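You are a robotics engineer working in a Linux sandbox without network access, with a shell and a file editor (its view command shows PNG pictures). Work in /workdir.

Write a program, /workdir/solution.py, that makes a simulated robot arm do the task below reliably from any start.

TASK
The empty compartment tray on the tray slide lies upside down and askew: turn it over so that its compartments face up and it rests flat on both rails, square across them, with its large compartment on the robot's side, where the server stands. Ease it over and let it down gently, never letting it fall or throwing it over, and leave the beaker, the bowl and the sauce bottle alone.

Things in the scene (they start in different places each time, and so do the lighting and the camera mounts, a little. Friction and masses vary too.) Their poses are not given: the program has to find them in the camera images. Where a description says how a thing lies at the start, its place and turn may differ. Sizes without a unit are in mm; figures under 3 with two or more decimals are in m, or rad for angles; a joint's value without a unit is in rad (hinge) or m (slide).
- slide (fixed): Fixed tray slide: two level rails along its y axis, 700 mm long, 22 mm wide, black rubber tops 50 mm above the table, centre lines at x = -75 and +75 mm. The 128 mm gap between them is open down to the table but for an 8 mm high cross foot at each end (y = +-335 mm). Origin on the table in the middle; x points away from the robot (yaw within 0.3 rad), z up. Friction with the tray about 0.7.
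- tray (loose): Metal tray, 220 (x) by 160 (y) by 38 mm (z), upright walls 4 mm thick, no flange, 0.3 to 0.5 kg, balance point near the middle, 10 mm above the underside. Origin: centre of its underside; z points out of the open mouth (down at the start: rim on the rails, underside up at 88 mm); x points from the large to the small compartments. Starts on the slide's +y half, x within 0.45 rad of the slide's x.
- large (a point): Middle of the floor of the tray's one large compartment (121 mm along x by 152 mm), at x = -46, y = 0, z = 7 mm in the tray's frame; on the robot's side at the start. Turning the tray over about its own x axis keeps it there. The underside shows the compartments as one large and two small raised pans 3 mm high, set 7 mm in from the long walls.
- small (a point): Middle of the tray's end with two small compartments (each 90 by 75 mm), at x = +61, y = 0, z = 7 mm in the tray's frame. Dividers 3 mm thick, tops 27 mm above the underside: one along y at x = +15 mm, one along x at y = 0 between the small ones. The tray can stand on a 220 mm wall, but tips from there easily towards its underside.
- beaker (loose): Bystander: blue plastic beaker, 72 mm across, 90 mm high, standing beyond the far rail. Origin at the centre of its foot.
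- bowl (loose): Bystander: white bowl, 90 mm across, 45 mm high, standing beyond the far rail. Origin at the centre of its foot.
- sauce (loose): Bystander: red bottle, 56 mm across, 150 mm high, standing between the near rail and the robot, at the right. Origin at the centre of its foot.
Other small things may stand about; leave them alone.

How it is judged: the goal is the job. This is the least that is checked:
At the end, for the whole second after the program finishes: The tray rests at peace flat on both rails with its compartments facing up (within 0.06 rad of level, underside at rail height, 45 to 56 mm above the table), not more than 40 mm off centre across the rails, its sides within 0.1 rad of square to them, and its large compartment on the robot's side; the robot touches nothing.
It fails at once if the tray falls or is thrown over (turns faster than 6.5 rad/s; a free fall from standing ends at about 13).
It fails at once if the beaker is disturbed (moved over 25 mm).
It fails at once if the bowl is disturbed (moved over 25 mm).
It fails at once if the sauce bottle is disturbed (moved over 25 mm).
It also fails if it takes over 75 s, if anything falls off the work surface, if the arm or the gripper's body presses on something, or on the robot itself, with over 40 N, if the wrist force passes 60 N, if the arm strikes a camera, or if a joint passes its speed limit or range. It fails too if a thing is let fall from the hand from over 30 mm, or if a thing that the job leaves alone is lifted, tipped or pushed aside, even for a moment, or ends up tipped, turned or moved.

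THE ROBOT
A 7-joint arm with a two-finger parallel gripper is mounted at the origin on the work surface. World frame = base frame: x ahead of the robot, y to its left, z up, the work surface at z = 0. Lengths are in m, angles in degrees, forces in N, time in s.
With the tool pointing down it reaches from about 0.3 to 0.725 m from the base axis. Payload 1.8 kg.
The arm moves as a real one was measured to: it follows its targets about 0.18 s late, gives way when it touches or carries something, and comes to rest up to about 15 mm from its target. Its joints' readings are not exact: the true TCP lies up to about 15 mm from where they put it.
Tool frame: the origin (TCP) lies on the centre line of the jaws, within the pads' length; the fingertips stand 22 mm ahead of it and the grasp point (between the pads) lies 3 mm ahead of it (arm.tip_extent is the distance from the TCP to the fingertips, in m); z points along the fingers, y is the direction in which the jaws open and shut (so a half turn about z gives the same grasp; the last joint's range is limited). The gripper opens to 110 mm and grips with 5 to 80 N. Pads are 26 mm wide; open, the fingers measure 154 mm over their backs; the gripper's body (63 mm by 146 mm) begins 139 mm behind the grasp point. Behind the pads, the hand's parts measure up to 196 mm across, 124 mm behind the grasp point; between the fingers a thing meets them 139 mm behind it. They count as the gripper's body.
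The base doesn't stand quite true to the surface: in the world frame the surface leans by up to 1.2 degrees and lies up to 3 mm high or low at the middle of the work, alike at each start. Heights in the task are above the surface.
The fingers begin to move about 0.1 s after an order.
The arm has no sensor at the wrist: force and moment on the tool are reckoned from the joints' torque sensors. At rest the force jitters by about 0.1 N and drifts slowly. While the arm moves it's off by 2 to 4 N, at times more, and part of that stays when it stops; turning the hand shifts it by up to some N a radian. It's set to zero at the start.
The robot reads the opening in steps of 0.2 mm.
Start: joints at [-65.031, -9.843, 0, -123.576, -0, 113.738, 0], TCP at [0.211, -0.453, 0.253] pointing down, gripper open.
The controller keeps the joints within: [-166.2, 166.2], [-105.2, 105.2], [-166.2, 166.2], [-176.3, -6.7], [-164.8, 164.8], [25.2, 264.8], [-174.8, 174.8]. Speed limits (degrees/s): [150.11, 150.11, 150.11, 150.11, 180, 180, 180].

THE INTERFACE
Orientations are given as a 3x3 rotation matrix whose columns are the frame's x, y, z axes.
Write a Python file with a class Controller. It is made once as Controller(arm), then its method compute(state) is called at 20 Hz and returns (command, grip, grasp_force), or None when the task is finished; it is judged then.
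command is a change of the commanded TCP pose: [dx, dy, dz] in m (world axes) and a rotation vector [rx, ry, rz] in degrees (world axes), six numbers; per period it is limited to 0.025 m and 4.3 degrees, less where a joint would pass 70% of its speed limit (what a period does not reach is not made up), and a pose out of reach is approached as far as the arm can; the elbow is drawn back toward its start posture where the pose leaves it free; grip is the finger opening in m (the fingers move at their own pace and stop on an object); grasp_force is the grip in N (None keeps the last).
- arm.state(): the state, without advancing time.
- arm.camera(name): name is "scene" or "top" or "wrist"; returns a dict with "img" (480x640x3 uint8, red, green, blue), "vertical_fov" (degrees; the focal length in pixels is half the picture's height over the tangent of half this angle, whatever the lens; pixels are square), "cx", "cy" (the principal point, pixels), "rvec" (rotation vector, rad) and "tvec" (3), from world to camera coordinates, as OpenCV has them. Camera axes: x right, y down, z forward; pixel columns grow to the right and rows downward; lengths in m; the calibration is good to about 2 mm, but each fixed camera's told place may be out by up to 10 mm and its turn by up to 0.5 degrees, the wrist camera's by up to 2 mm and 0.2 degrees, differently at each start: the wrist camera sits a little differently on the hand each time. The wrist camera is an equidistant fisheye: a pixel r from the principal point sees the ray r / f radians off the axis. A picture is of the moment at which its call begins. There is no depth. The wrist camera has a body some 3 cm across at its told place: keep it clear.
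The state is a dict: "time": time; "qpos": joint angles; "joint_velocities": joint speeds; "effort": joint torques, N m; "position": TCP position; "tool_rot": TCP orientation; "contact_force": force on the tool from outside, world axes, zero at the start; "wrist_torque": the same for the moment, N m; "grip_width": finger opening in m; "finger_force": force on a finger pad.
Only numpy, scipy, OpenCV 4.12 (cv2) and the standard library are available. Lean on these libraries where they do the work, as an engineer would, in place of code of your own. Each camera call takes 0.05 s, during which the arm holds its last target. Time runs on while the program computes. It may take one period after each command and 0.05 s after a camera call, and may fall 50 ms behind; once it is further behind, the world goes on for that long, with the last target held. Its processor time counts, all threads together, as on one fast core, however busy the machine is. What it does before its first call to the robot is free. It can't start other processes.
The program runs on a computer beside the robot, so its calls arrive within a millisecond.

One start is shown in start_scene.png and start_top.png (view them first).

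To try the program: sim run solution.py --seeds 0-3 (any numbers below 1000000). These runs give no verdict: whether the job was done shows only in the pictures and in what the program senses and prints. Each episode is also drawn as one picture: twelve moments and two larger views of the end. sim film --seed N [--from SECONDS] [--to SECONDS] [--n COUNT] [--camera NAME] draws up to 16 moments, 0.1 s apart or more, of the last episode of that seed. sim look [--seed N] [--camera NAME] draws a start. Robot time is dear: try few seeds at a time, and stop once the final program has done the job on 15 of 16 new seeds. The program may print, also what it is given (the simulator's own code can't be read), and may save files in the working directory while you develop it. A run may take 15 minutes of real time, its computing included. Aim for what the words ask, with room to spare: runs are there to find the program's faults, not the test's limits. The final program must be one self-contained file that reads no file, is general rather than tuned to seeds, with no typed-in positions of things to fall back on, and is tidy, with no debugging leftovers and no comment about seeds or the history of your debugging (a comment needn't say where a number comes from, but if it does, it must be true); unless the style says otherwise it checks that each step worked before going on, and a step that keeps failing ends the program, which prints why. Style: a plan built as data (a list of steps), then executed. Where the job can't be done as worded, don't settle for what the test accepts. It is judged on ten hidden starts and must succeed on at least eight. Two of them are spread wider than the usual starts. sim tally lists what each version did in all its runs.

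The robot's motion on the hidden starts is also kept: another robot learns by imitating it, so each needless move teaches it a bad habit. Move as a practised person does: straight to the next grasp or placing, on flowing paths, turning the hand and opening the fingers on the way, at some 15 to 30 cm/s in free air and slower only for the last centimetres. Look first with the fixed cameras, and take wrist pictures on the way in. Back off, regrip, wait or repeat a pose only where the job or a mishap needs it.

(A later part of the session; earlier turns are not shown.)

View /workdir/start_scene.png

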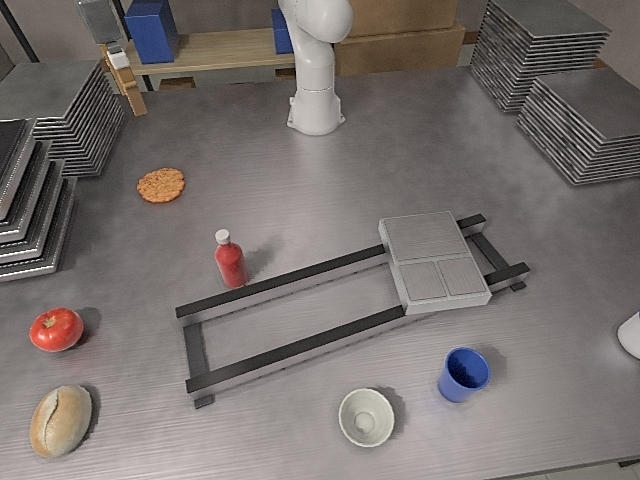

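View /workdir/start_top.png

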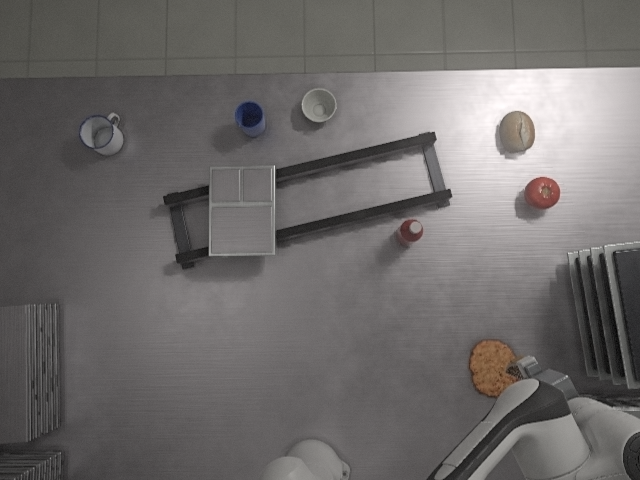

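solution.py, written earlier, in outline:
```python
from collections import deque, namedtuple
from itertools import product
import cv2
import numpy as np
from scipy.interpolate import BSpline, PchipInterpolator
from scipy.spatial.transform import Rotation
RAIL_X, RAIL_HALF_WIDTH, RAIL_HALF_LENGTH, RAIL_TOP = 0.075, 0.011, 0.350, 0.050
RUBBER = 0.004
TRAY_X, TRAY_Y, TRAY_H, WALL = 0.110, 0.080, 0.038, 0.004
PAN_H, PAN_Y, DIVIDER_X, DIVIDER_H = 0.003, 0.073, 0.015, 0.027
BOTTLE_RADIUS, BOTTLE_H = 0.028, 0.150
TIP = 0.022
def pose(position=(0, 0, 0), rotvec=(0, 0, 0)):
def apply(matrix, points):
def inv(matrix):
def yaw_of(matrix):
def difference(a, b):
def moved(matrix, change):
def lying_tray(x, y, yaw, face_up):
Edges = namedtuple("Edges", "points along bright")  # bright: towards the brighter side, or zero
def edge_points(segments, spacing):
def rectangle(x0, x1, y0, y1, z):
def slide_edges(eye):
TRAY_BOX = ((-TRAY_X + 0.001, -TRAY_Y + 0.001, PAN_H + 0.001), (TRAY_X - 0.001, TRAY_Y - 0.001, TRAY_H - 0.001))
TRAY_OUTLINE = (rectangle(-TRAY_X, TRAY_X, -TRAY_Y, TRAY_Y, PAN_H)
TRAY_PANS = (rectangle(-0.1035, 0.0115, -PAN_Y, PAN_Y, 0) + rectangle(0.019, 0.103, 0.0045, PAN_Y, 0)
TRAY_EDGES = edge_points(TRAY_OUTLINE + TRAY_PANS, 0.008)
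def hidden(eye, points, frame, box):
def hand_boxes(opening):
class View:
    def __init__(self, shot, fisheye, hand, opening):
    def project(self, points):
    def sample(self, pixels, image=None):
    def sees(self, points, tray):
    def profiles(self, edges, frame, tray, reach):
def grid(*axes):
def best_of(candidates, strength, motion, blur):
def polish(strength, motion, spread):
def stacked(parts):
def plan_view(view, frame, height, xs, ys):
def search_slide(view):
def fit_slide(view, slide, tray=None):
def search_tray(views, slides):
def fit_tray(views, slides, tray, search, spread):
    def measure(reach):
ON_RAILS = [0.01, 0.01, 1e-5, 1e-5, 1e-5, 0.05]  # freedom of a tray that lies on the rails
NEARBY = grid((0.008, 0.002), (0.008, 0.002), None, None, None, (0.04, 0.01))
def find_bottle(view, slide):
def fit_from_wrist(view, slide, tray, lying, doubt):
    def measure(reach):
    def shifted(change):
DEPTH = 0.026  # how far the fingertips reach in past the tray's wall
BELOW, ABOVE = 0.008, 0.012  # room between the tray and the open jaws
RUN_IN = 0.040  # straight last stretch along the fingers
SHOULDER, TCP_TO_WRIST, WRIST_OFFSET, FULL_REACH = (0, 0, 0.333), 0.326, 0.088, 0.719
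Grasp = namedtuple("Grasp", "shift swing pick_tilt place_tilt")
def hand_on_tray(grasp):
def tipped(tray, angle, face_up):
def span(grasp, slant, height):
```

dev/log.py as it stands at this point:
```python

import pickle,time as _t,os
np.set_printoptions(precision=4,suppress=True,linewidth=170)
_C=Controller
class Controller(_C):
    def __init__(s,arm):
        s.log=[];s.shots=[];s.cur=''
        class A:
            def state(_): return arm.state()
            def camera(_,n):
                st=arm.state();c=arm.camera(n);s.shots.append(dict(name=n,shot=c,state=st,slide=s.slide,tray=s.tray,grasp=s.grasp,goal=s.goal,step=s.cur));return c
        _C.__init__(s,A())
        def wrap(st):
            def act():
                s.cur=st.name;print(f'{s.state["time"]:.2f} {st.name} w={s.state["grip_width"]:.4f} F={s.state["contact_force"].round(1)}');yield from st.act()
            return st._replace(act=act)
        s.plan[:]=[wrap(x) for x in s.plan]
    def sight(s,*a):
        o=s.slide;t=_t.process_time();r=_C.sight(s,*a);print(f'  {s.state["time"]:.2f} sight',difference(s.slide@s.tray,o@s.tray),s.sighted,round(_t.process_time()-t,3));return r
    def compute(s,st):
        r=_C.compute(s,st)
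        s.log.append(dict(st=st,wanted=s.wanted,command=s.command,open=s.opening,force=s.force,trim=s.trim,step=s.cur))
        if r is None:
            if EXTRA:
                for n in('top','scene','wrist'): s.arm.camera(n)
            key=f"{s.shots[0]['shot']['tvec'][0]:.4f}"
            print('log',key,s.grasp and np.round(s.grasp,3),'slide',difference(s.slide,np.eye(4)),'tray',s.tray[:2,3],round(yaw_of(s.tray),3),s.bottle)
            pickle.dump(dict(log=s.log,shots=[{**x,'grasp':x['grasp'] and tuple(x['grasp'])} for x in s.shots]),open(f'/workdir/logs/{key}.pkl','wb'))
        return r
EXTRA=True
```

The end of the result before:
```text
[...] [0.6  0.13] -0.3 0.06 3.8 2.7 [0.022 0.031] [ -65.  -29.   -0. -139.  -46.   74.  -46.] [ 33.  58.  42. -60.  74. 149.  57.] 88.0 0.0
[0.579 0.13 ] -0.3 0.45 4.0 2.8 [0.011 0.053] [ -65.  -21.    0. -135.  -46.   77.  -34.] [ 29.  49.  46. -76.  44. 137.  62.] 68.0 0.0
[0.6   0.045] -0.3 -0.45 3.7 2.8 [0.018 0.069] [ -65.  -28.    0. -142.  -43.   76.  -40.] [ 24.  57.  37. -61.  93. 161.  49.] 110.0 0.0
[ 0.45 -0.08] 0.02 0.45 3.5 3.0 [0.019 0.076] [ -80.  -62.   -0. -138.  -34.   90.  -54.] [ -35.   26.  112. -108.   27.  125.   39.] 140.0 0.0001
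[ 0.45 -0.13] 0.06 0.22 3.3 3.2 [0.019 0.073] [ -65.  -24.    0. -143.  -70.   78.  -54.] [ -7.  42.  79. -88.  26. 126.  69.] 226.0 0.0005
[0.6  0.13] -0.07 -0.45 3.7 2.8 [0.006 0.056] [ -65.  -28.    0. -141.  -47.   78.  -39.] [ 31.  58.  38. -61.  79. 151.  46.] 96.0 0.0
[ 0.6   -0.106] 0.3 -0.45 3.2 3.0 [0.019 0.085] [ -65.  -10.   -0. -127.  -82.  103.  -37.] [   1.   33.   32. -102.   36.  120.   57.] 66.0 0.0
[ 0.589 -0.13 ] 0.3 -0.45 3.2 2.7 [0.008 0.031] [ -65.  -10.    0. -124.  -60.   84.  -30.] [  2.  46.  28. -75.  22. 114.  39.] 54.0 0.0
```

```bash
cd /workdir; sim run dev/logged.py --seeds 6; ls pics
```

```text
seed 6: ran (14.95 s, 0.3 s of it while the program computed)
  peaks (forces smoothed over 0.04 s; joint_speed as a share of its limit): {'wrist_N': 4.18, 'joint_speed': 0.37}
  printed:
    0.00 find the slide and the tray w=0.1106 F=[0. 0. 0.]
    0.45 reach round the tray's edge w=0.1106 F=[0.2 0.1 0.1]
      2.55 sight [-0.0002 -0.0112 -0.0013  0.0032  0.0078 -0.0148] True 0.048
      2.95 sight [ 0.0008  0.0032 -0.0024 -0.0013  0.003   0.001 ] True 0.058
      3.25 sight [-0.0002  0.0008 -0.0001 -0.005   0.0016  0.0026] True 0.054
    4.95 tip the tray up and clamp it w=0.0811 F=[-5.  -0.2  3.7]
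    6.45 swing the tray over w=0.0336 F=[-2.5 -1.2  5.6]
      8.25 sight [ 0.0119 -0.0003  0.0059 -0.002  -0.0027 -0.0083] True 0.029
      8.90 sight [ 0.0012  0.0006 -0.0005  0.0071  0.0049  0.0074] True 0.04
    10.20 let the tray down w=0.0335 F=[-5.7 -4.3 -4.1]
    12.05 withdraw w=0.0593 F=[-6.6 -3.6 -1.4]
    Done.
    log -0.0657 [0.    0.    0.559 0.454] slide [ 0.5387  0.0038 -0.      0.0049  0.0185 -0.0809] tray [0.0122 0.1261] -0.156 [-0.1387 -0.1879]
seed 6 drawn, picture: /workdir/pics/film_9_6.png
1 run
film_9_6.png
look_1.png
look_2.png
```

View /workdir/pics/film_9_6.png

```bash
cd /workdir; cat > dev/show.py <<'E'
import sys,pickle;sys.path[:0]=['.','dev']
from solution import *
np.set_printoptions(precision=1,suppress=True,linewidth=190,floatmode='fixed')
L=pickle.load(open(f'logs/{sys.argv[1]}.pkl','rb'));log=L['log']
n=int(sys.argv[2]);T=[l['st']['time'] for l in log]
sc=np.repeat([1000,57.3],3)
for i,l in enumerate(log):
    if i%n: continue
    st=l['st'];H=Controller.hand_of(st);E=np.array([difference(x['wanted'],H) for x in log[max(0,i-8):i+1]])
    e=np.array([np.interp(st['time']-.18,T[max(0,i-8):i+1],c) for c in E.T])
    print(f"{st['time']:5.2f} {l['step'][:5]}",st['position']*1000,'err',e*sc,'trim',l['trim']*sc,'F',st['contact_force'],f"w {l['open']*1000:.1f} {st['grip_width']*1000:.1f} {st['finger_force']:.1f}")
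E
python3 dev/show.py -0.0657 2
cat > dev/pics.py <<'E'
import sys,pickle;sys.path[:0]=['.','dev']
from solution import *
def draw(v,slide,tray,S=1.5):
    im=cv2.resize(v.rgb[...,::-1],None,fx=S,fy=S,interpolation=cv2.INTER_CUBIC)
    for E,F,c in((slide_edges(apply(inv(slide),v.eye)),slide,(0,255,255)),(TRAY_EDGES,slide@tray,(0,0,255))):
        P=apply(F,E.points);px=v.project(P[v.sees(P,slide@tray)])
        for p in px: cv2.circle(im,tuple(int(x) for x in np.rint((p+.5)*S-.5)),1,c,-1)
    return im
def view(s): return View(s['shot'],s['name']=='wrist',Controller.hand_of(s['state']),s['state']['grip_width'])
if __name__=='__main__':
  out=[]
  for key in sys.argv[1:]:
    L=pickle.load(open(f'logs/{key}.pkl','rb'));first=''
    for s in L['shots']:
        if s['name']!='wrist':continue
        v=view(s);d=.03 if s['step']!=first else .009;first=s['step']
        if first[:5]=='reach': sl,tr,q=fit_from_wrist(v,s['slide'],s['tray'],True,d)
        elif first[:5]=='swing': sl,tr,q=fit_from_wrist(v,s['slide'],inv(s['slide'])@v.hand@inv(hand_on_tray(Grasp(*s['grasp']))),False,d)
        else: sl,tr,q=s['slide'],s['goal'],0
        print(first,q);out.append(draw(v,sl,tr))
  out+=[out[0]*0]*(len(out)%2)
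  cv2.imwrite('dev/z.png',np.vstack([np.hstack(out[i:i+2]) for i in range(0,len(out),2)]))
E
python3 dev/pics.py -0.0657
```

View /workdir/dev/z.png

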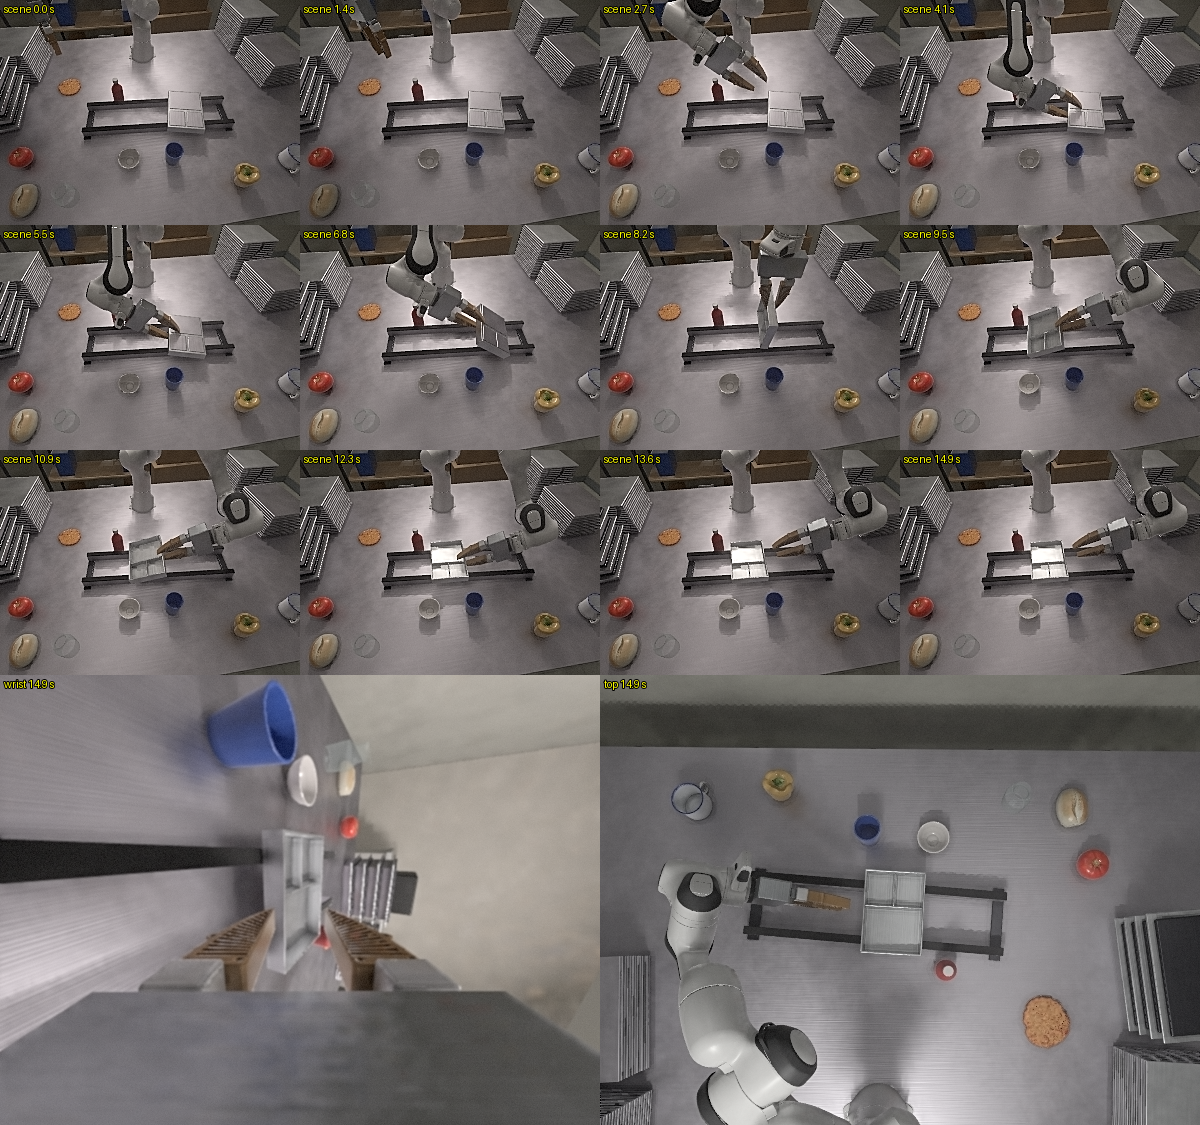

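```text
 0.00 find  [ 211.2 -453.6  254.0] err [0.0 0.0 0.0 0.0 0.0 0.0] trim [0.0 0.0 0.0 0.0 0.0 0.0] F [0.0 0.0 0.0] w 110.0 110.6 0.0
 0.50 reach [ 211.2 -453.6  254.0] err [ 0.1  0.1  0.0  0.0 -0.0  0.0] trim [ 0.0  0.0  0.0  0.0 -0.0  0.0] F [0.2 0.1 0.1] w 81.1 110.6 0.0
 0.60 reach [ 211.2 -453.6  254.0] err [ 0.1  0.2  0.0  0.0 -0.0  0.0] trim [ 0.0  0.1  0.0  0.0 -0.0  0.0] F [0.2 0.1 0.3] w 81.1 100.9 0.0
 0.70 reach [ 211.6 -453.5  254.0] err [ 1.2  2.3  0.4  0.2 -0.2  0.1] trim [ 0.2  0.3  0.1  0.0 -0.0  0.0] F [-0.8 -0.3  0.5] w 81.1 83.5 0.0
 0.80 reach [ 214.4 -450.4  253.7] err [ 4.7  8.7  2.2  0.6 -0.7  0.6] trim [ 1.0  1.7  0.4  0.1 -0.1  0.1] F [-1.7 -1.2  0.5] w 81.1 81.5 0.0
 0.90 reach [ 224.0 -439.4  254.1] err [ 7.0 15.6  4.4  0.8 -1.3  1.4] trim [ 2.3  4.5  1.2  0.3 -0.4  0.3] F [-2.6 -2.1 -1.1] w 81.1 81.1 0.0
 1.00 reach [ 240.5 -420.0  256.7] err [ 5.8 19.6  4.7  0.8 -1.6  1.8] trim [ 3.5  8.3  2.1  0.5 -0.7  0.7] F [-1.9 -0.9  0.0] w 81.1 81.1 0.0
 1.10 reach [ 260.0 -394.7  261.1] err [ 2.2 18.6  3.1  0.7 -1.6  1.8] trim [ 4.2 12.1  2.8  0.6 -1.0  1.0] F [-1.9 -0.1  1.7] w 81.1 81.1 0.0
 1.20 reach [ 279.3 -366.4  266.0] err [-1.1 14.4  0.4  0.5 -1.4  1.5] trim [ 4.1 15.2  3.1  0.7 -1.3  1.3] F [-1.3 -0.3  2.6] w 81.1 81.1 0.0
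 1.30 reach [ 297.0 -337.4  270.2] err [-2.9  9.6 -2.0  0.5 -1.2  1.1] trim [ 3.6 17.4  2.8  0.8 -1.6  1.6] F [0.2 0.9 1.9] w 81.1 81.1 0.0
 1.40 reach [ 313.0 -309.0  272.9] err [-3.0  5.3 -3.6  0.4 -1.0  0.7] trim [ 3.0 18.7  2.1  0.9 -1.8  1.7] F [-2.0 -0.0  2.1] w 81.1 81.1 0.0
 1.50 reach [ 328.0 -281.8  274.0] err [-2.2  2.3 -3.9  0.4 -0.8  0.4] trim [ 2.5 19.3  1.3  1.0 -1.9  1.8] F [-3.2  0.3  2.6] w 81.1 81.1 0.0
 1.60 reach [ 342.7 -255.9  273.6] err [-1.1  0.4 -3.4  0.4 -0.6  0.2] trim [ 2.2 19.4  0.6  1.1 -2.1  1.9] F [-2.6 -0.4  2.0] w 81.1 81.1 0.0
 1.70 reach [ 357.6 -230.8  272.0] err [-0.2 -0.7 -2.3  0.4 -0.5  0.1] trim [ 2.2 19.3  0.1  1.1 -2.2  1.9] F [-2.3  0.1  1.9] w 81.1 81.1 0.0
 1.80 reach [ 372.2 -205.7  270.0] err [ 0.9 -1.9 -1.4  0.3 -0.4 -0.1] trim [ 2.3 19.0 -0.2  1.2 -2.3  1.9] F [-1.9 -0.3  2.9] w 81.1 81.1 0.0
 1.90 reach [ 385.9 -179.9  268.6] err [ 2.9 -3.9 -1.9  0.2 -0.3 -0.2] trim [ 2.8 18.4 -0.6  1.2 -2.3  1.9] F [-2.3  1.1  2.0] w 81.1 81.1 0.0
 2.00 reach [ 399.1 -153.9  267.8] err [ 5.2 -6.3 -3.9  0.1 -0.3 -0.4] trim [ 3.7 17.2 -1.2  1.3 -2.4  1.8] F [-3.0 -0.2  2.4] w 81.1 81.1 0.0
 2.10 reach [ 413.0 -129.3  266.3] err [ 6.6 -7.5 -5.9  0.2 -0.2 -0.4] trim [ 5.0 15.8 -2.3  1.3 -2.4  1.7] F [-3.3  1.6  2.5] w 81.1 81.1 0.0
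 2.20 reach [ 428.1 -106.4  262.9] err [ 6.8 -7.3 -7.1  0.3 -0.0 -0.4] trim [ 6.3 14.3 -3.7  1.3 -2.4  1.6] F [-3.8  0.2  3.6] w 81.1 81.1 0.0
 2.30 reach [443.6 -84.5 257.1] err [ 6.2 -6.4 -7.1  0.3  0.1 -0.4] trim [ 7.6 13.0 -5.1  1.4 -2.4  1.5] F [-3.0  0.6  3.5] w 81.1 81.1 0.0
 2.40 reach [458.6 -63.0 248.5] err [ 5.8 -5.5 -5.7  0.3  0.1 -0.2] trim [ 8.8 11.8 -6.3  1.5 -2.4  1.5] F [-2.9  0.4  3.2] w 81.1 81.1 0.0
 2.50 reach [471.9 -41.6 237.0] err [ 6.7 -5.4 -3.1  0.3 -0.0 -0.1] trim [10.0 10.7 -7.1  1.5 -2.4  1.5] F [-2.2 -0.4  4.2] w 81.1 81.1 0.0
 2.65 reach [489.2 -11.1 217.1] err [ 9.3 -5.4 -0.7  0.4 -0.4  0.1] trim [11.7  9.7 -7.3  1.6 -2.5  1.5] F [-3.2  1.0  3.6] w 81.1 81.1 0.0
 2.75 reach [498.3   3.2 203.9] err [11.1 -3.1 -2.6  1.0 -1.0  0.5] trim [13.9  9.0 -7.7  1.8 -2.7  1.6] F [-5.3 -0.6  4.0] w 81.1 81.1 0.0
 2.85 reach [508.6  15.6 189.8] err [ 7.5 -5.5 -3.9  1.0 -0.4  0.1] trim [15.6  8.0 -8.4  2.0 -2.8  1.6] F [-3.5  0.4  4.8] w 81.1 81.1 0.0
 2.95 reach [517.2  23.6 170.0] err [ 3.1 -7.3 -5.2  1.2 -0.2 -0.1] trim [16.5  6.6 -9.5  2.2 -2.8  1.6] F [-3.7  0.6  4.1] w 81.1 81.1 0.0
 3.10 reach [523.8  28.1 135.1] err [-1.3 -7.6 -0.3  0.3 -0.0 -0.9] trim [16.3  5.1 -9.7  2.3 -2.8  1.4] F [-5.0 -0.6  4.4] w 81.1 81.1 0.0
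 3.20 reach [525.3  29.9 115.7] err [-2.3 -6.9  4.9 -0.8  0.3 -1.6] trim [15.9  3.6 -9.0  2.2 -2.8  1.2] F [-4.1 -0.1  3.9] w 81.1 81.1 0.0
 3.35 reach [527.6  33.4  92.4] err [-2.4 -2.2  8.8 -1.5  0.6 -1.7] trim [15.4  2.8 -7.4  1.9 -2.7  0.8] F [-4.8 -1.4  3.2] w 81.1 81.1 0.0
 3.45 reach [529.1  37.5  83.6] err [-2.0  0.9  9.1 -1.6  0.7 -1.6] trim [15.0  2.9 -5.6  1.6 -2.6  0.5] F [-4.8 -1.6  3.9] w 81.1 81.1 0.0
 3.55 reach [532.5  42.8  79.1] err [-3.9  1.4  8.6 -1.6  0.8 -1.4] trim [14.3  3.2 -3.8  1.3 -2.4  0.2] F [-4.7 -1.2  3.6] w 81.1 81.1 0.0
 3.65 reach [537.0  48.9  77.2] err [-6.5  1.8  5.9 -1.4  1.1 -1.2] trim [13.2  3.5 -2.5  1.0 -2.2 -0.1] F [-5.7 -1.4  3.3] w 81.1 81.1 0.0
 3.75 reach [541.4  55.2  76.5] err [-9.4  1.4  2.7 -1.1  1.4 -1.2] trim [11.4  3.8 -1.8  0.8 -1.9 -0.3] F [-6.0 -1.6  3.9] w 81.1 81.1 0.0
 3.85 reach [544.8  61.3  75.4] err [-11.3   1.0   0.1  -0.7   1.7  -1.1] trim [ 9.3  4.0 -1.7  0.6 -1.6 -0.5] F [-4.9 -0.6  2.3] w 81.1 81.1 0.0
 3.95 reach [545.8  66.8  73.2] err [-11.2   0.1  -0.6  -0.5   1.6  -1.1] trim [ 7.0  4.1 -1.8  0.5 -1.3 -0.7] F [-3.6  0.4  2.7] w 81.1 81.1 0.0
 4.05 reach [544.9  70.8  70.4] err [-9.7 -1.4  0.6 -0.3  1.4 -1.0] trim [ 5.0  3.9 -1.8  0.4 -1.0 -0.9] F [-3.9 -0.2  5.2] w 81.1 81.1 0.0
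 4.15 reach [543.0  72.6  67.9] err [-7.6 -2.5  2.6 -0.3  1.2 -0.9] trim [ 3.3  3.4 -1.3  0.4 -0.7 -1.1] F [-4.4 -1.2  4.3] w 81.1 81.1 0.0
 4.25 reach [541.2  72.7  65.9] err [-5.8 -2.6  4.6 -0.2  0.9 -0.7] trim [ 2.1  2.9 -0.5  0.3 -0.5 -1.3] F [-4.2 -0.4  3.8] w 81.1 81.1 0.0
 4.35 reach [540.0  72.8  64.6] err [-4.6 -2.6  5.9 -0.1  0.8 -0.7] trim [ 1.1  2.4  0.6  0.3 -0.4 -1.4] F [-4.5 -0.3  4.1] w 81.1 81.1 0.0
 4.45 reach [539.2  72.8  63.9] err [-3.8 -2.7  6.6 -0.1  0.7 -0.6] trim [ 0.3  1.8  1.9  0.3 -0.2 -1.5] F [-4.3 -1.2  3.3] w 81.1 81.1 0.0
 4.55 reach [538.6  72.8  64.1] err [-3.2 -2.7  6.5 -0.1  0.7 -0.6] trim [-0.3  1.3  3.2  0.2 -0.1 -1.7] F [-4.3 -1.1  3.7] w 81.1 81.1 0.0
 4.65 reach [538.2  72.6  65.0] err [-2.8 -2.5  5.6 -0.0  0.6 -0.5] trim [-0.9  0.8  4.4  0.2  0.0 -1.8] F [-4.9 -1.2  3.7] w 81.1 81.1 0.0
 4.75 reach [537.9  72.1  66.3] err [-2.5 -2.0  4.2  0.0  0.6 -0.4] trim [-1.4  0.4  5.3  0.2  0.2 -1.9] F [-5.6 -1.0  3.6] w 81.1 81.1 0.0
 4.85 reach [537.7  71.4  67.8] err [-2.3 -1.2  2.8  0.1  0.5 -0.2] trim [-1.9  0.1  5.9  0.2  0.3 -1.9] F [-4.7  0.3  3.5] w 81.1 81.1 0.0
 4.95 tip t [537.4  70.7  69.0] err [-2.0 -0.6  1.5  0.1  0.4 -0.1] trim [-2.3 -0.1  6.3  0.3  0.3 -1.9] F [-5.0 -0.2  3.7] w 80.0 81.1 0.0
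 5.05 tip t [537.1  70.2  69.9] err [-1.6 -0.1  0.7  0.1  0.3  0.1] trim [-2.6 -0.1  6.5  0.3  0.4 -1.9] F [-5.4 -0.3  3.6] w 75.0 81.1 0.0
 5.15 tip t [536.7  69.9  70.4] err [-1.3  0.4  0.4  0.2  0.2  0.2] trim [-2.9 -0.0  6.6  0.3  0.5 -1.9] F [-5.2 -0.4  2.9] w 69.7 79.0 0.0
 5.25 tip t [536.7  69.8  71.3] err [-1.1  1.1  2.0  0.2  0.1  0.3] trim [-3.1  0.1  6.9  0.4  0.5 -1.9] F [-5.1 -0.5  3.5] w 63.6 74.1 0.0
 5.35 tip t [537.5  69.2  74.0] err [-1.8  1.7  5.4  0.3  0.1  0.5] trim [-3.4  0.4  7.7  0.4  0.5 -1.8] F [-6.4  0.6  3.8] w 57.9 68.2 0.0
 5.45 tip t [539.0  68.6  79.8] err [-3.2  2.1  9.2  0.4  0.1  0.7] trim [-4.0  0.8  9.4  0.5  0.5 -1.6] F [-5.7 -0.8  2.2] w 52.7 62.2 0.9
 5.55 tip t [540.6  68.4  88.8] err [-4.5  3.0 11.2  0.4  0.2  1.0] trim [-4.8  1.4 11.6  0.6  0.6 -1.5] F [-5.2 -2.8  1.2] w 48.0 56.7 0.9
 5.65 tip t [542.4  69.5 101.5] err [-5.6  3.8  9.2  0.2  0.3  1.2] trim [-5.9  2.1 13.6  0.6  0.6 -1.2] F [-4.6 -2.1  1.4] w 43.7 51.6 0.8
 5.75 tip t [543.8  72.2 116.4] err [-6.1  4.0  4.9 -0.1  0.5  1.2] trim [-7.1  2.9 14.8  0.6  0.7 -1.0] F [-6.5 -0.4  2.3] w 40.4 47.1 0.7
 5.85 tip t [544.6  76.8 131.1] err [-5.8  3.4  0.1 -0.4  0.6  1.1] trim [-8.3  3.6 15.0  0.5  0.8 -0.8] F [-3.9 -0.1  0.8] w 38.6 42.9 0.6
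 5.95 tip t [545.3  81.6 143.4] err [-5.5  2.2 -4.7 -0.5  0.6  0.9] trim [-9.4  4.1 14.3  0.4  0.9 -0.6] F [-4.0  0.8  1.1] w 38.0 40.1 0.5
 6.05 tip t [545.3  85.3 151.3] err [-4.9  0.8 -8.6 -0.4  0.6  0.8] trim [-10.4   4.4  12.8   0.3   1.1  -0.4] F [-3.7  0.7  3.1] w 0.0 38.6 0.5
 6.15 tip t [544.3  87.5 154.2] err [ -3.7  -0.8 -10.4  -0.2   0.5   0.7] trim [-11.2   4.3  10.8   0.3   1.2  -0.3] F [-2.9  0.3  3.7] w 0.0 38.0 0.5
 6.25 tip t [543.5  88.3 154.7] err [ -2.9  -1.5 -10.9  -0.2   0.4   0.6] trim [-11.8   4.0   8.6   0.2   1.3  -0.1] F [-2.3 -0.2  4.5] w 0.0 34.6 30.3
 6.35 tip t [543.4  88.4 154.7] err [ -2.8  -1.6 -10.9  -0.2   0.4   0.6] trim [-12.4   3.7   6.4   0.2   1.3  -0.0] F [-1.8 -0.6  5.4] w 0.0 34.0 45.2
 6.45 swing [543.2  88.6 154.9] err [ -2.6  -1.8 -11.1  -0.3   0.3   0.6] trim [-12.9   3.3   4.2   0.1   1.4   0.1] F [-2.5 -1.2  5.6] w 0.0 33.6 60.1
 6.55 swing [543.0  88.5 154.8] err [ -2.4  -1.8 -11.0  -0.3   0.3   0.6] trim [-13.4   2.9   2.0   0.1   1.5   0.2] F [-3.0 -0.9  5.0] w 0.0 33.6 60.1
 6.65 swing [542.8  88.4 154.6] err [ -2.2  -1.6 -10.7  -0.4   0.3   0.6] trim [-13.8   2.6  -0.1  -0.0   1.5   0.3] F [-2.7 -0.7  4.8] w 0.0 33.6 60.1
 6.75 swing [542.6  88.4 154.5] err [-2.1 -1.9 -9.0 -0.8  0.3  0.6] trim [-14.3   2.3  -2.1  -0.2   1.6   0.5] F [-1.6 -1.6  6.2] w 0.0 33.6 60.1
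 6.85 swing [541.5  88.4 154.7] err [-1.0 -2.6 -5.2 -1.9  0.3  0.6] trim [-14.5   1.8  -3.3  -0.5   1.7   0.6] F [-1.0 -0.3  5.6] w 0.0 33.6 60.0
 6.95 swing [539.4  89.2 156.9] err [ 1.1 -4.7 -0.2 -3.2  0.0  0.3] trim [-14.4   0.9  -3.6  -1.0   1.7   0.7] F [-0.8  1.2  5.5] w 0.0 33.6 60.0
 7.05 swing [537.4  90.5 162.3] err [ 2.9 -7.8  4.4 -4.1 -0.3 -0.1] trim [-13.9  -0.4  -2.9  -1.8   1.6   0.7] F [-3.1  1.8  4.9] w 0.0 33.8 59.9
 7.15 swing [535.4  90.8 171.2] err [  4.7 -10.3   7.2  -4.2  -0.5  -0.8] trim [-13.1  -2.4  -1.6  -2.7   1.6   0.6] F [-2.5  1.8  4.4] w 0.0 33.6 60.0
 7.25 swing [532.9  88.8 182.2] err [  6.9 -10.7   7.9  -3.3  -0.6  -1.6] trim [-11.8  -4.6  -0.0  -3.4   1.4   0.3] F [-3.0  3.0  3.8] w 0.0 33.6 60.1
 7.35 swing [530.2  83.7 193.3] err [ 9.4 -8.1  7.8 -1.6 -0.6 -2.1] trim [-10.1  -6.3   1.5  -3.4   1.3  -0.1] F [-4.7  0.4  1.7] w 0.0 33.5 60.2
 7.45 swing [527.7  77.1 203.6] err [11.6 -4.0  7.6 -0.2 -0.7 -2.1] trim [-7.9 -7.4  3.0 -3.4  1.2 -0.6] F [-5.4  0.4 -0.6] w 0.0 33.5 60.3
 7.55 swing [526.0  69.8 212.4] err [13.0  0.7  8.0  0.7 -0.8 -1.7] trim [-5.3 -7.4  4.6 -3.3  1.0 -0.9] F [-5.1  0.6 -0.0] w 0.0 33.3 60.4
 7.65 swing [527.2  63.2 219.8] err [11.5  4.7  8.7  1.1 -0.6 -1.0] trim [-2.9 -6.7  6.3 -3.1  0.9 -1.2] F [-4.8  0.2 -1.5] w 0.0 33.3 60.4
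 7.75 swing [529.4  59.2 226.8] err [ 8.9  6.0  8.4  1.0 -0.4 -0.5] trim [-1.0 -5.5  8.1 -2.9  0.8 -1.3] F [-4.1 -0.9 -3.4] w 0.0 33.3 60.3
 7.85 swing [530.0  57.0 234.4] err [ 7.9  5.4  6.2  0.8 -0.3 -0.1] trim [ 0.6 -4.4  9.4 -2.8  0.7 -1.3] F [-5.2  0.1 -2.3] w 0.0 33.3 60.3
 7.95 swing [529.4  55.8 242.1] err [ 8.0  3.9  2.3  0.5 -0.2  0.1] trim [ 2.2 -3.5 10.1 -2.6  0.7 -1.3] F [-5.2  0.3 -2.5] w 0.0 33.5 60.3
 8.05 swing [529.0  54.7 248.1] err [ 8.1  2.2 -1.6  0.2 -0.2  0.2] trim [ 3.8 -3.0 10.0 -2.6  0.7 -1.3] F [-5.8 -0.6 -2.2] w 0.0 33.5 60.3
 8.15 swing [529.0  53.2 251.2] err [ 7.6  0.9 -4.2 -0.0 -0.2  0.2] trim [ 5.3 -2.7  9.3 -2.6  0.6 -1.3] F [-6.7 -0.5 -2.9] w 0.0 33.5 60.3
 8.25 swing [529.7  51.2 250.8] err [ 6.4  0.1 -5.2 -0.3 -0.4  0.3] trim [ 6.7 -2.7  8.2 -2.6  0.6 -1.2] F [-4.6 -0.4 -4.3] w 0.0 33.5 60.3
 8.40 swing [531.7  49.2 244.7] err [ 3.7 -2.1 -4.2 -1.4 -0.5  0.4] trim [ 7.5 -3.0  7.4 -2.8  0.5 -1.1] F [-5.8 -0.3 -3.0] w 0.0 33.5 60.2
 8.50 swing [533.2  46.3 239.3] err [ 2.7 -1.4 -2.7 -1.4 -0.7  0.4] trim [ 8.1 -3.4  6.7 -3.1  0.3 -1.0] F [-5.5 -1.3 -2.9] w 0.0 33.5 60.2
 8.60 swing [534.8  41.3 233.7] err [ 3.4  1.0 -1.5 -0.8 -0.9  0.3] trim [ 8.7 -3.3  6.4 -3.3  0.2 -1.0] F [-5.8 -1.2 -3.2] w 0.0 33.5 60.2
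 8.70 swing [537.2  38.8 226.8] err [ 3.5  0.9 -0.8 -0.6 -0.9  0.1] trim [ 9.4 -3.0  6.2 -3.4 -0.0 -0.9] F [-5.1 -1.7 -2.9] w 0.0 33.5 60.2
 8.80 swing [539.6  37.9 218.3] err [ 2.5 -0.8 -0.3 -0.7 -0.9  0.0] trim [10.0 -3.1  6.1 -3.4 -0.2 -0.9] F [-6.2 -2.5 -4.6] w 0.0 33.5 60.2
 8.90 swing [541.4  36.7 208.2] err [ 1.2 -2.2  0.3 -0.8 -0.8  0.0] trim [10.3 -3.5  6.2 -3.4 -0.4 -0.9] F [-5.0 -2.2 -4.1] w 0.0 33.5 60.2
 9.05 swing [543.0  34.6 190.9] err [-0.5 -3.7  1.4 -1.7 -0.7  0.1] trim [10.3 -4.2  6.4 -3.4 -0.5 -0.9] F [-5.7 -2.0 -5.4] w 0.0 33.5 60.2
 9.15 swing [543.6  31.6 180.5] err [-1.2 -2.8  1.8 -1.8 -0.6  0.3] trim [10.1 -4.8  6.7 -3.4 -0.6 -0.9] F [-6.4 -3.0 -3.4] w 0.0 33.5 60.2
 9.25 swing [543.6  26.9 169.7] err [-1.1 -0.2  0.9 -1.5 -0.5  0.5] trim [ 9.8 -5.0  7.0 -3.4 -0.7 -0.8] F [-5.3 -3.0 -3.2] w 0.0 33.5 60.2
 9.35 swing [543.3  23.5 156.5] err [-0.6  1.1  1.6 -1.6 -0.5  0.6] trim [ 9.7 -4.8  7.2 -3.4 -0.8 -0.7] F [-5.6 -3.5 -4.5] w 0.0 33.5 60.2
 9.45 swing [542.8  21.3 143.6] err [-0.2  1.6  4.1 -1.2 -0.4  0.6] trim [ 9.6 -4.5  8.0 -3.4 -0.9 -0.5] F [-7.0 -2.8 -3.1] w 0.0 33.3 60.4
 9.55 swing [543.1  20.6 135.5] err [-0.5  1.1  4.7 -0.4 -0.2  0.5] trim [ 9.6 -4.3  8.9 -3.4 -1.0 -0.4] F [-4.7 -1.5 -1.6] w 0.0 33.3 60.4
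 9.65 swing [543.8  21.5 130.6] err [-1.2 -0.5  5.5  0.3  0.0  0.3] trim [ 9.3 -4.3  9.9 -3.4 -1.0 -0.4] F [-5.4 -2.1 -3.4] w 0.0 33.3 60.4
 9.75 swing [545.0  22.1 128.9] err [-2.5 -1.4  5.7  0.9  0.2  0.2] trim [ 8.9 -4.5 11.1 -3.3 -1.0 -0.3] F [-5.6 -3.5 -5.0] w 0.0 33.5 60.2
 9.85 swing [546.6  20.8 130.2] err [-4.1 -0.0  4.2  1.5  0.4  0.1] trim [ 8.2 -4.6 12.0 -3.0 -0.9 -0.3] F [-6.0 -3.5 -6.3] w 0.0 33.5 60.2
 9.95 swing [548.3  18.3 133.0] err [-5.7  2.4  1.5  1.9  0.8  0.2] trim [ 7.1 -4.3 12.4 -2.6 -0.7 -0.3] F [-5.9 -3.8 -5.4] w 0.0 33.5 60.2
10.05 swing [550.2  16.5 134.8] err [-7.7  4.2 -0.4  2.2  1.2  0.2] trim [ 5.7 -3.5 12.4 -2.2 -0.5 -0.2] F [-5.6 -2.2 -4.3] w 0.0 33.5 60.2
10.15 swing [550.9  16.3 134.8] err [-8.4  4.5 -0.4  2.2  1.4  0.3] trim [ 4.0 -2.6 12.3 -1.7 -0.3 -0.2] F [-6.3 -3.6 -3.9] w 0.0 33.5 60.2
10.25 let t [550.5  17.2 134.5] err [-7.9  3.5 -0.1  2.0  1.6  0.5] trim [ 2.4 -1.8 12.3 -1.3  0.1 -0.1] F [-5.3 -4.8 -5.2] w 38.1 35.7 8.0
10.35 let t [549.8  19.4 133.9] err [-7.2  1.4  0.5  1.6  1.6  0.6] trim [ 0.9 -1.5 12.4 -1.0  0.4  0.1] F [-6.6 -5.0 -4.1] w 38.5 37.2 2.1
10.45 let t [549.4  19.9 135.8] err [-6.8  1.2 -2.7  1.6  1.4  0.6] trim [-0.4 -1.2 12.1 -0.7  0.7  0.2] F [-6.3 -5.1 -3.7] w 39.3 38.2 0.8
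10.55 let t [548.8  20.7 136.3] err [-6.2  1.5 -6.2  1.5  1.2  0.6] trim [-1.7 -1.0 11.0 -0.4  0.9  0.3] F [-5.6 -5.2 -3.0] w 40.5 38.7 0.7
10.65 let t [548.1  22.8 134.2] err [-5.4  1.5 -9.2  1.0  1.0  0.6] trim [-2.8 -0.6  9.3 -0.2  1.1  0.4] F [-6.0 -5.8 -2.7] w 41.7 39.7 0.7
10.75 let t [547.0  25.6 130.2] err [ -4.2   1.1 -11.8   0.5   0.9   0.4] trim [-3.7 -0.4  7.1 -0.0  1.3  0.5] F [-6.6 -5.5 -2.7] w 43.0 40.8 0.7
10.85 let t [545.7  28.5 124.1] err [ -2.9   0.3 -12.4   0.1   0.7   0.2] trim [-4.4 -0.3  4.6  0.0  1.5  0.6] F [-4.9 -5.1 -1.9] w 44.2 42.0 0.7
10.95 let t [544.6  31.2 115.8] err [ -1.8  -0.7 -11.0  -0.2   0.3  -0.0] trim [-4.8 -0.4  2.3 -0.0  1.5  0.6] F [-6.5 -4.3 -3.3] w 45.4 43.3 0.7
11.05 let t [543.5  33.2 106.1] err [-0.7 -1.4 -8.2 -0.3 -0.1 -0.4] trim [-5.0 -0.6  0.5 -0.1  1.6  0.5] F [-5.1 -4.3 -3.3] w 46.7 44.6 0.8
11.15 let t [542.2  34.5  96.0] err [ 0.5 -1.7 -5.0 -0.4 -0.5 -0.6] trim [-4.9 -0.9 -0.7 -0.1  1.5  0.4] F [-4.7 -2.5 -3.3] w 48.1 45.7 0.8
11.25 let t [540.9  34.8  86.3] err [ 1.8 -1.4 -2.3 -0.4 -1.0 -0.8] trim [-4.6 -1.3 -1.2 -0.2  1.3  0.2] F [-4.6 -2.9 -2.7] w 52.4 47.1 0.9
11.35 let t [539.6  34.1  78.1] err [ 2.9 -0.5 -0.4 -0.3 -1.3 -0.9] trim [-4.1 -1.4 -1.4 -0.3  1.0  0.1] F [-5.6 -4.7 -1.6] w 56.9 49.3 0.0
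11.45 let t [538.3  31.6  74.0] err [ 4.2  2.4 -0.8  0.1 -1.6 -0.9] trim [-3.3 -1.1 -1.5 -0.3  0.7 -0.1] F [-5.5 -3.6 -1.4] w 59.3 53.1 0.0
11.55 let t [537.8  29.9  71.8] err [ 4.8  4.6 -0.6  0.4 -1.6 -0.7] trim [-2.4 -0.3 -1.7 -0.2  0.4 -0.3] F [-5.6 -4.1 -2.3] w 59.3 57.3 0.0
11.65 let t [537.9  29.5  71.3] err [ 4.6  5.2 -0.4  0.4 -1.4 -0.6] trim [-1.4  0.8 -1.8 -0.1  0.1 -0.4] F [-5.7 -4.8 -1.9] w 59.3 59.2 0.0
11.75 let t [538.6  30.2  71.9] err [ 3.9  4.5 -1.0  0.3 -1.2 -0.5] trim [-0.6  1.7 -1.9 -0.1 -0.1 -0.5] F [-5.8 -4.2 -1.1] w 59.3 59.3 0.0
11.85 let t [539.6  31.4  72.7] err [ 2.9  3.2 -1.8  0.2 -0.9 -0.3] trim [ 0.0  2.4 -2.2 -0.0 -0.3 -0.6] F [-5.8 -3.9 -1.9] w 59.3 59.3 0.0
11.95 let t [540.4  32.7  73.3] err [ 2.1  2.0 -2.4  0.1 -0.6 -0.2] trim [ 0.5  2.9 -2.7 -0.0 -0.5 -0.6] F [-6.2 -4.5 -2.3] w 59.3 59.3 0.0
12.05 withd [541.0  33.7  73.3] err [ 1.5  1.0 -2.4 -0.0 -0.4 -0.2] trim [ 0.8  3.1 -3.2 -0.0 -0.5 -0.7] F [-6.6 -3.6 -1.4] w 59.3 59.3 0.0
12.15 withd [541.5  34.3  72.8] err [ 1.1  0.4 -2.0 -0.0 -0.2 -0.1] trim [ 1.0  3.2 -3.6 -0.0 -0.6 -0.7] F [-6.8 -4.7 -2.3] w 59.3 59.3 0.0
12.25 withd [541.7  34.9  72.4] err [ 0.9  0.5 -1.1 -0.0 -0.1 -0.0] trim [ 1.2  3.3 -3.9 -0.0 -0.6 -0.7] F [-6.5 -5.6 -2.0] w 59.3 59.3 0.0
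12.35 withd [542.7  37.8  72.2] err [ 0.4  2.7  1.6 -0.2  0.1  0.0] trim [ 1.3  3.7 -3.7 -0.1 -0.6 -0.7] F [-6.4 -6.7 -0.4] w 59.3 59.3 0.0
12.45 withd [544.8  45.7  73.5] err [-0.7  6.3  5.9 -0.5  0.5 -0.0] trim [ 1.2  4.8 -2.8 -0.2 -0.5 -0.7] F [-5.9 -5.5 -1.6] w 59.3 59.3 0.0
12.55 withd [546.3  57.9  79.1] err [-0.9  8.1  7.6 -0.6  1.1  0.1] trim [ 1.0  6.3 -1.3 -0.3 -0.3 -0.7] F [-5.1 -5.1 -3.0] w 59.3 59.3 0.0
12.65 withd [547.0  72.0  89.0] err [-0.5  5.3  8.5 -0.4  1.7  0.2] trim [ 0.9  7.6  0.4 -0.4 -0.0 -0.6] F [-5.9 -3.8 -3.9] w 59.3 59.3 0.0
12.75 withd [547.6  84.8 102.7] err [-0.2  0.4  8.7 -0.2  1.9  0.2] trim [ 0.9  7.9  2.1 -0.4  0.3 -0.6] F [-5.7 -4.8 -3.2] w 59.3 59.3 0.0
12.85 withd [549.0  94.7 117.8] err [-0.8 -3.4  7.9  0.2  1.9  0.2] trim [ 0.7  7.4  3.7 -0.4  0.7 -0.6] F [-6.4 -3.3 -2.3] w 59.3 59.3 0.0
12.95 withd [550.8 101.2 131.4] err [-2.1 -5.8  5.6  0.4  1.7  0.2] trim [ 0.4  6.4  5.0 -0.3  1.1 -0.5] F [-5.6 -4.3 -1.4] w 59.3 59.3 0.0
13.05 withd [552.3 104.0 140.3] err [-3.4 -7.1  1.1  0.4  1.4  0.2] trim [-0.2  5.0  5.5 -0.2  1.4 -0.5] F [-5.1 -4.4 -3.0] w 59.3 59.3 0.0
13.15 withd [553.2 103.7 144.1] err [-4.3 -6.7 -2.3  0.3  1.1  0.3] trim [-1.1  3.6  5.1 -0.2  1.6 -0.4] F [-4.9 -3.5 -1.5] w 59.3 59.3 0.0
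13.25 withd [553.3 101.8 144.7] err [-4.4 -4.8 -2.9  0.3  0.7  0.4] trim [-1.9  2.6  4.6 -0.1  1.8 -0.4] F [-4.8 -4.8 -1.2] w 59.3 59.3 0.0
13.35 withd [553.1 100.2 144.9] err [-4.2 -3.2 -3.1  0.2  0.4  0.5] trim [-2.8  1.8  4.0 -0.1  1.8 -0.3] F [-5.4 -4.7 -1.9] w 59.3 59.3 0.0
13.45 withd [552.9  99.4 145.0] err [-4.0 -2.4 -3.2  0.2  0.2  0.6] trim [-3.6  1.3  3.3 -0.0  1.9 -0.2] F [-5.2 -4.2 -2.6] w 59.3 59.3 0.0
reach round the tray's edge 0.7821229050279329
reach round the tray's edge 0.7185185185185186
reach round the tray's edge 0.7631578947368421
swing the tray over 0.9461077844311377
swing the tray over 0.9
withdraw 0
```

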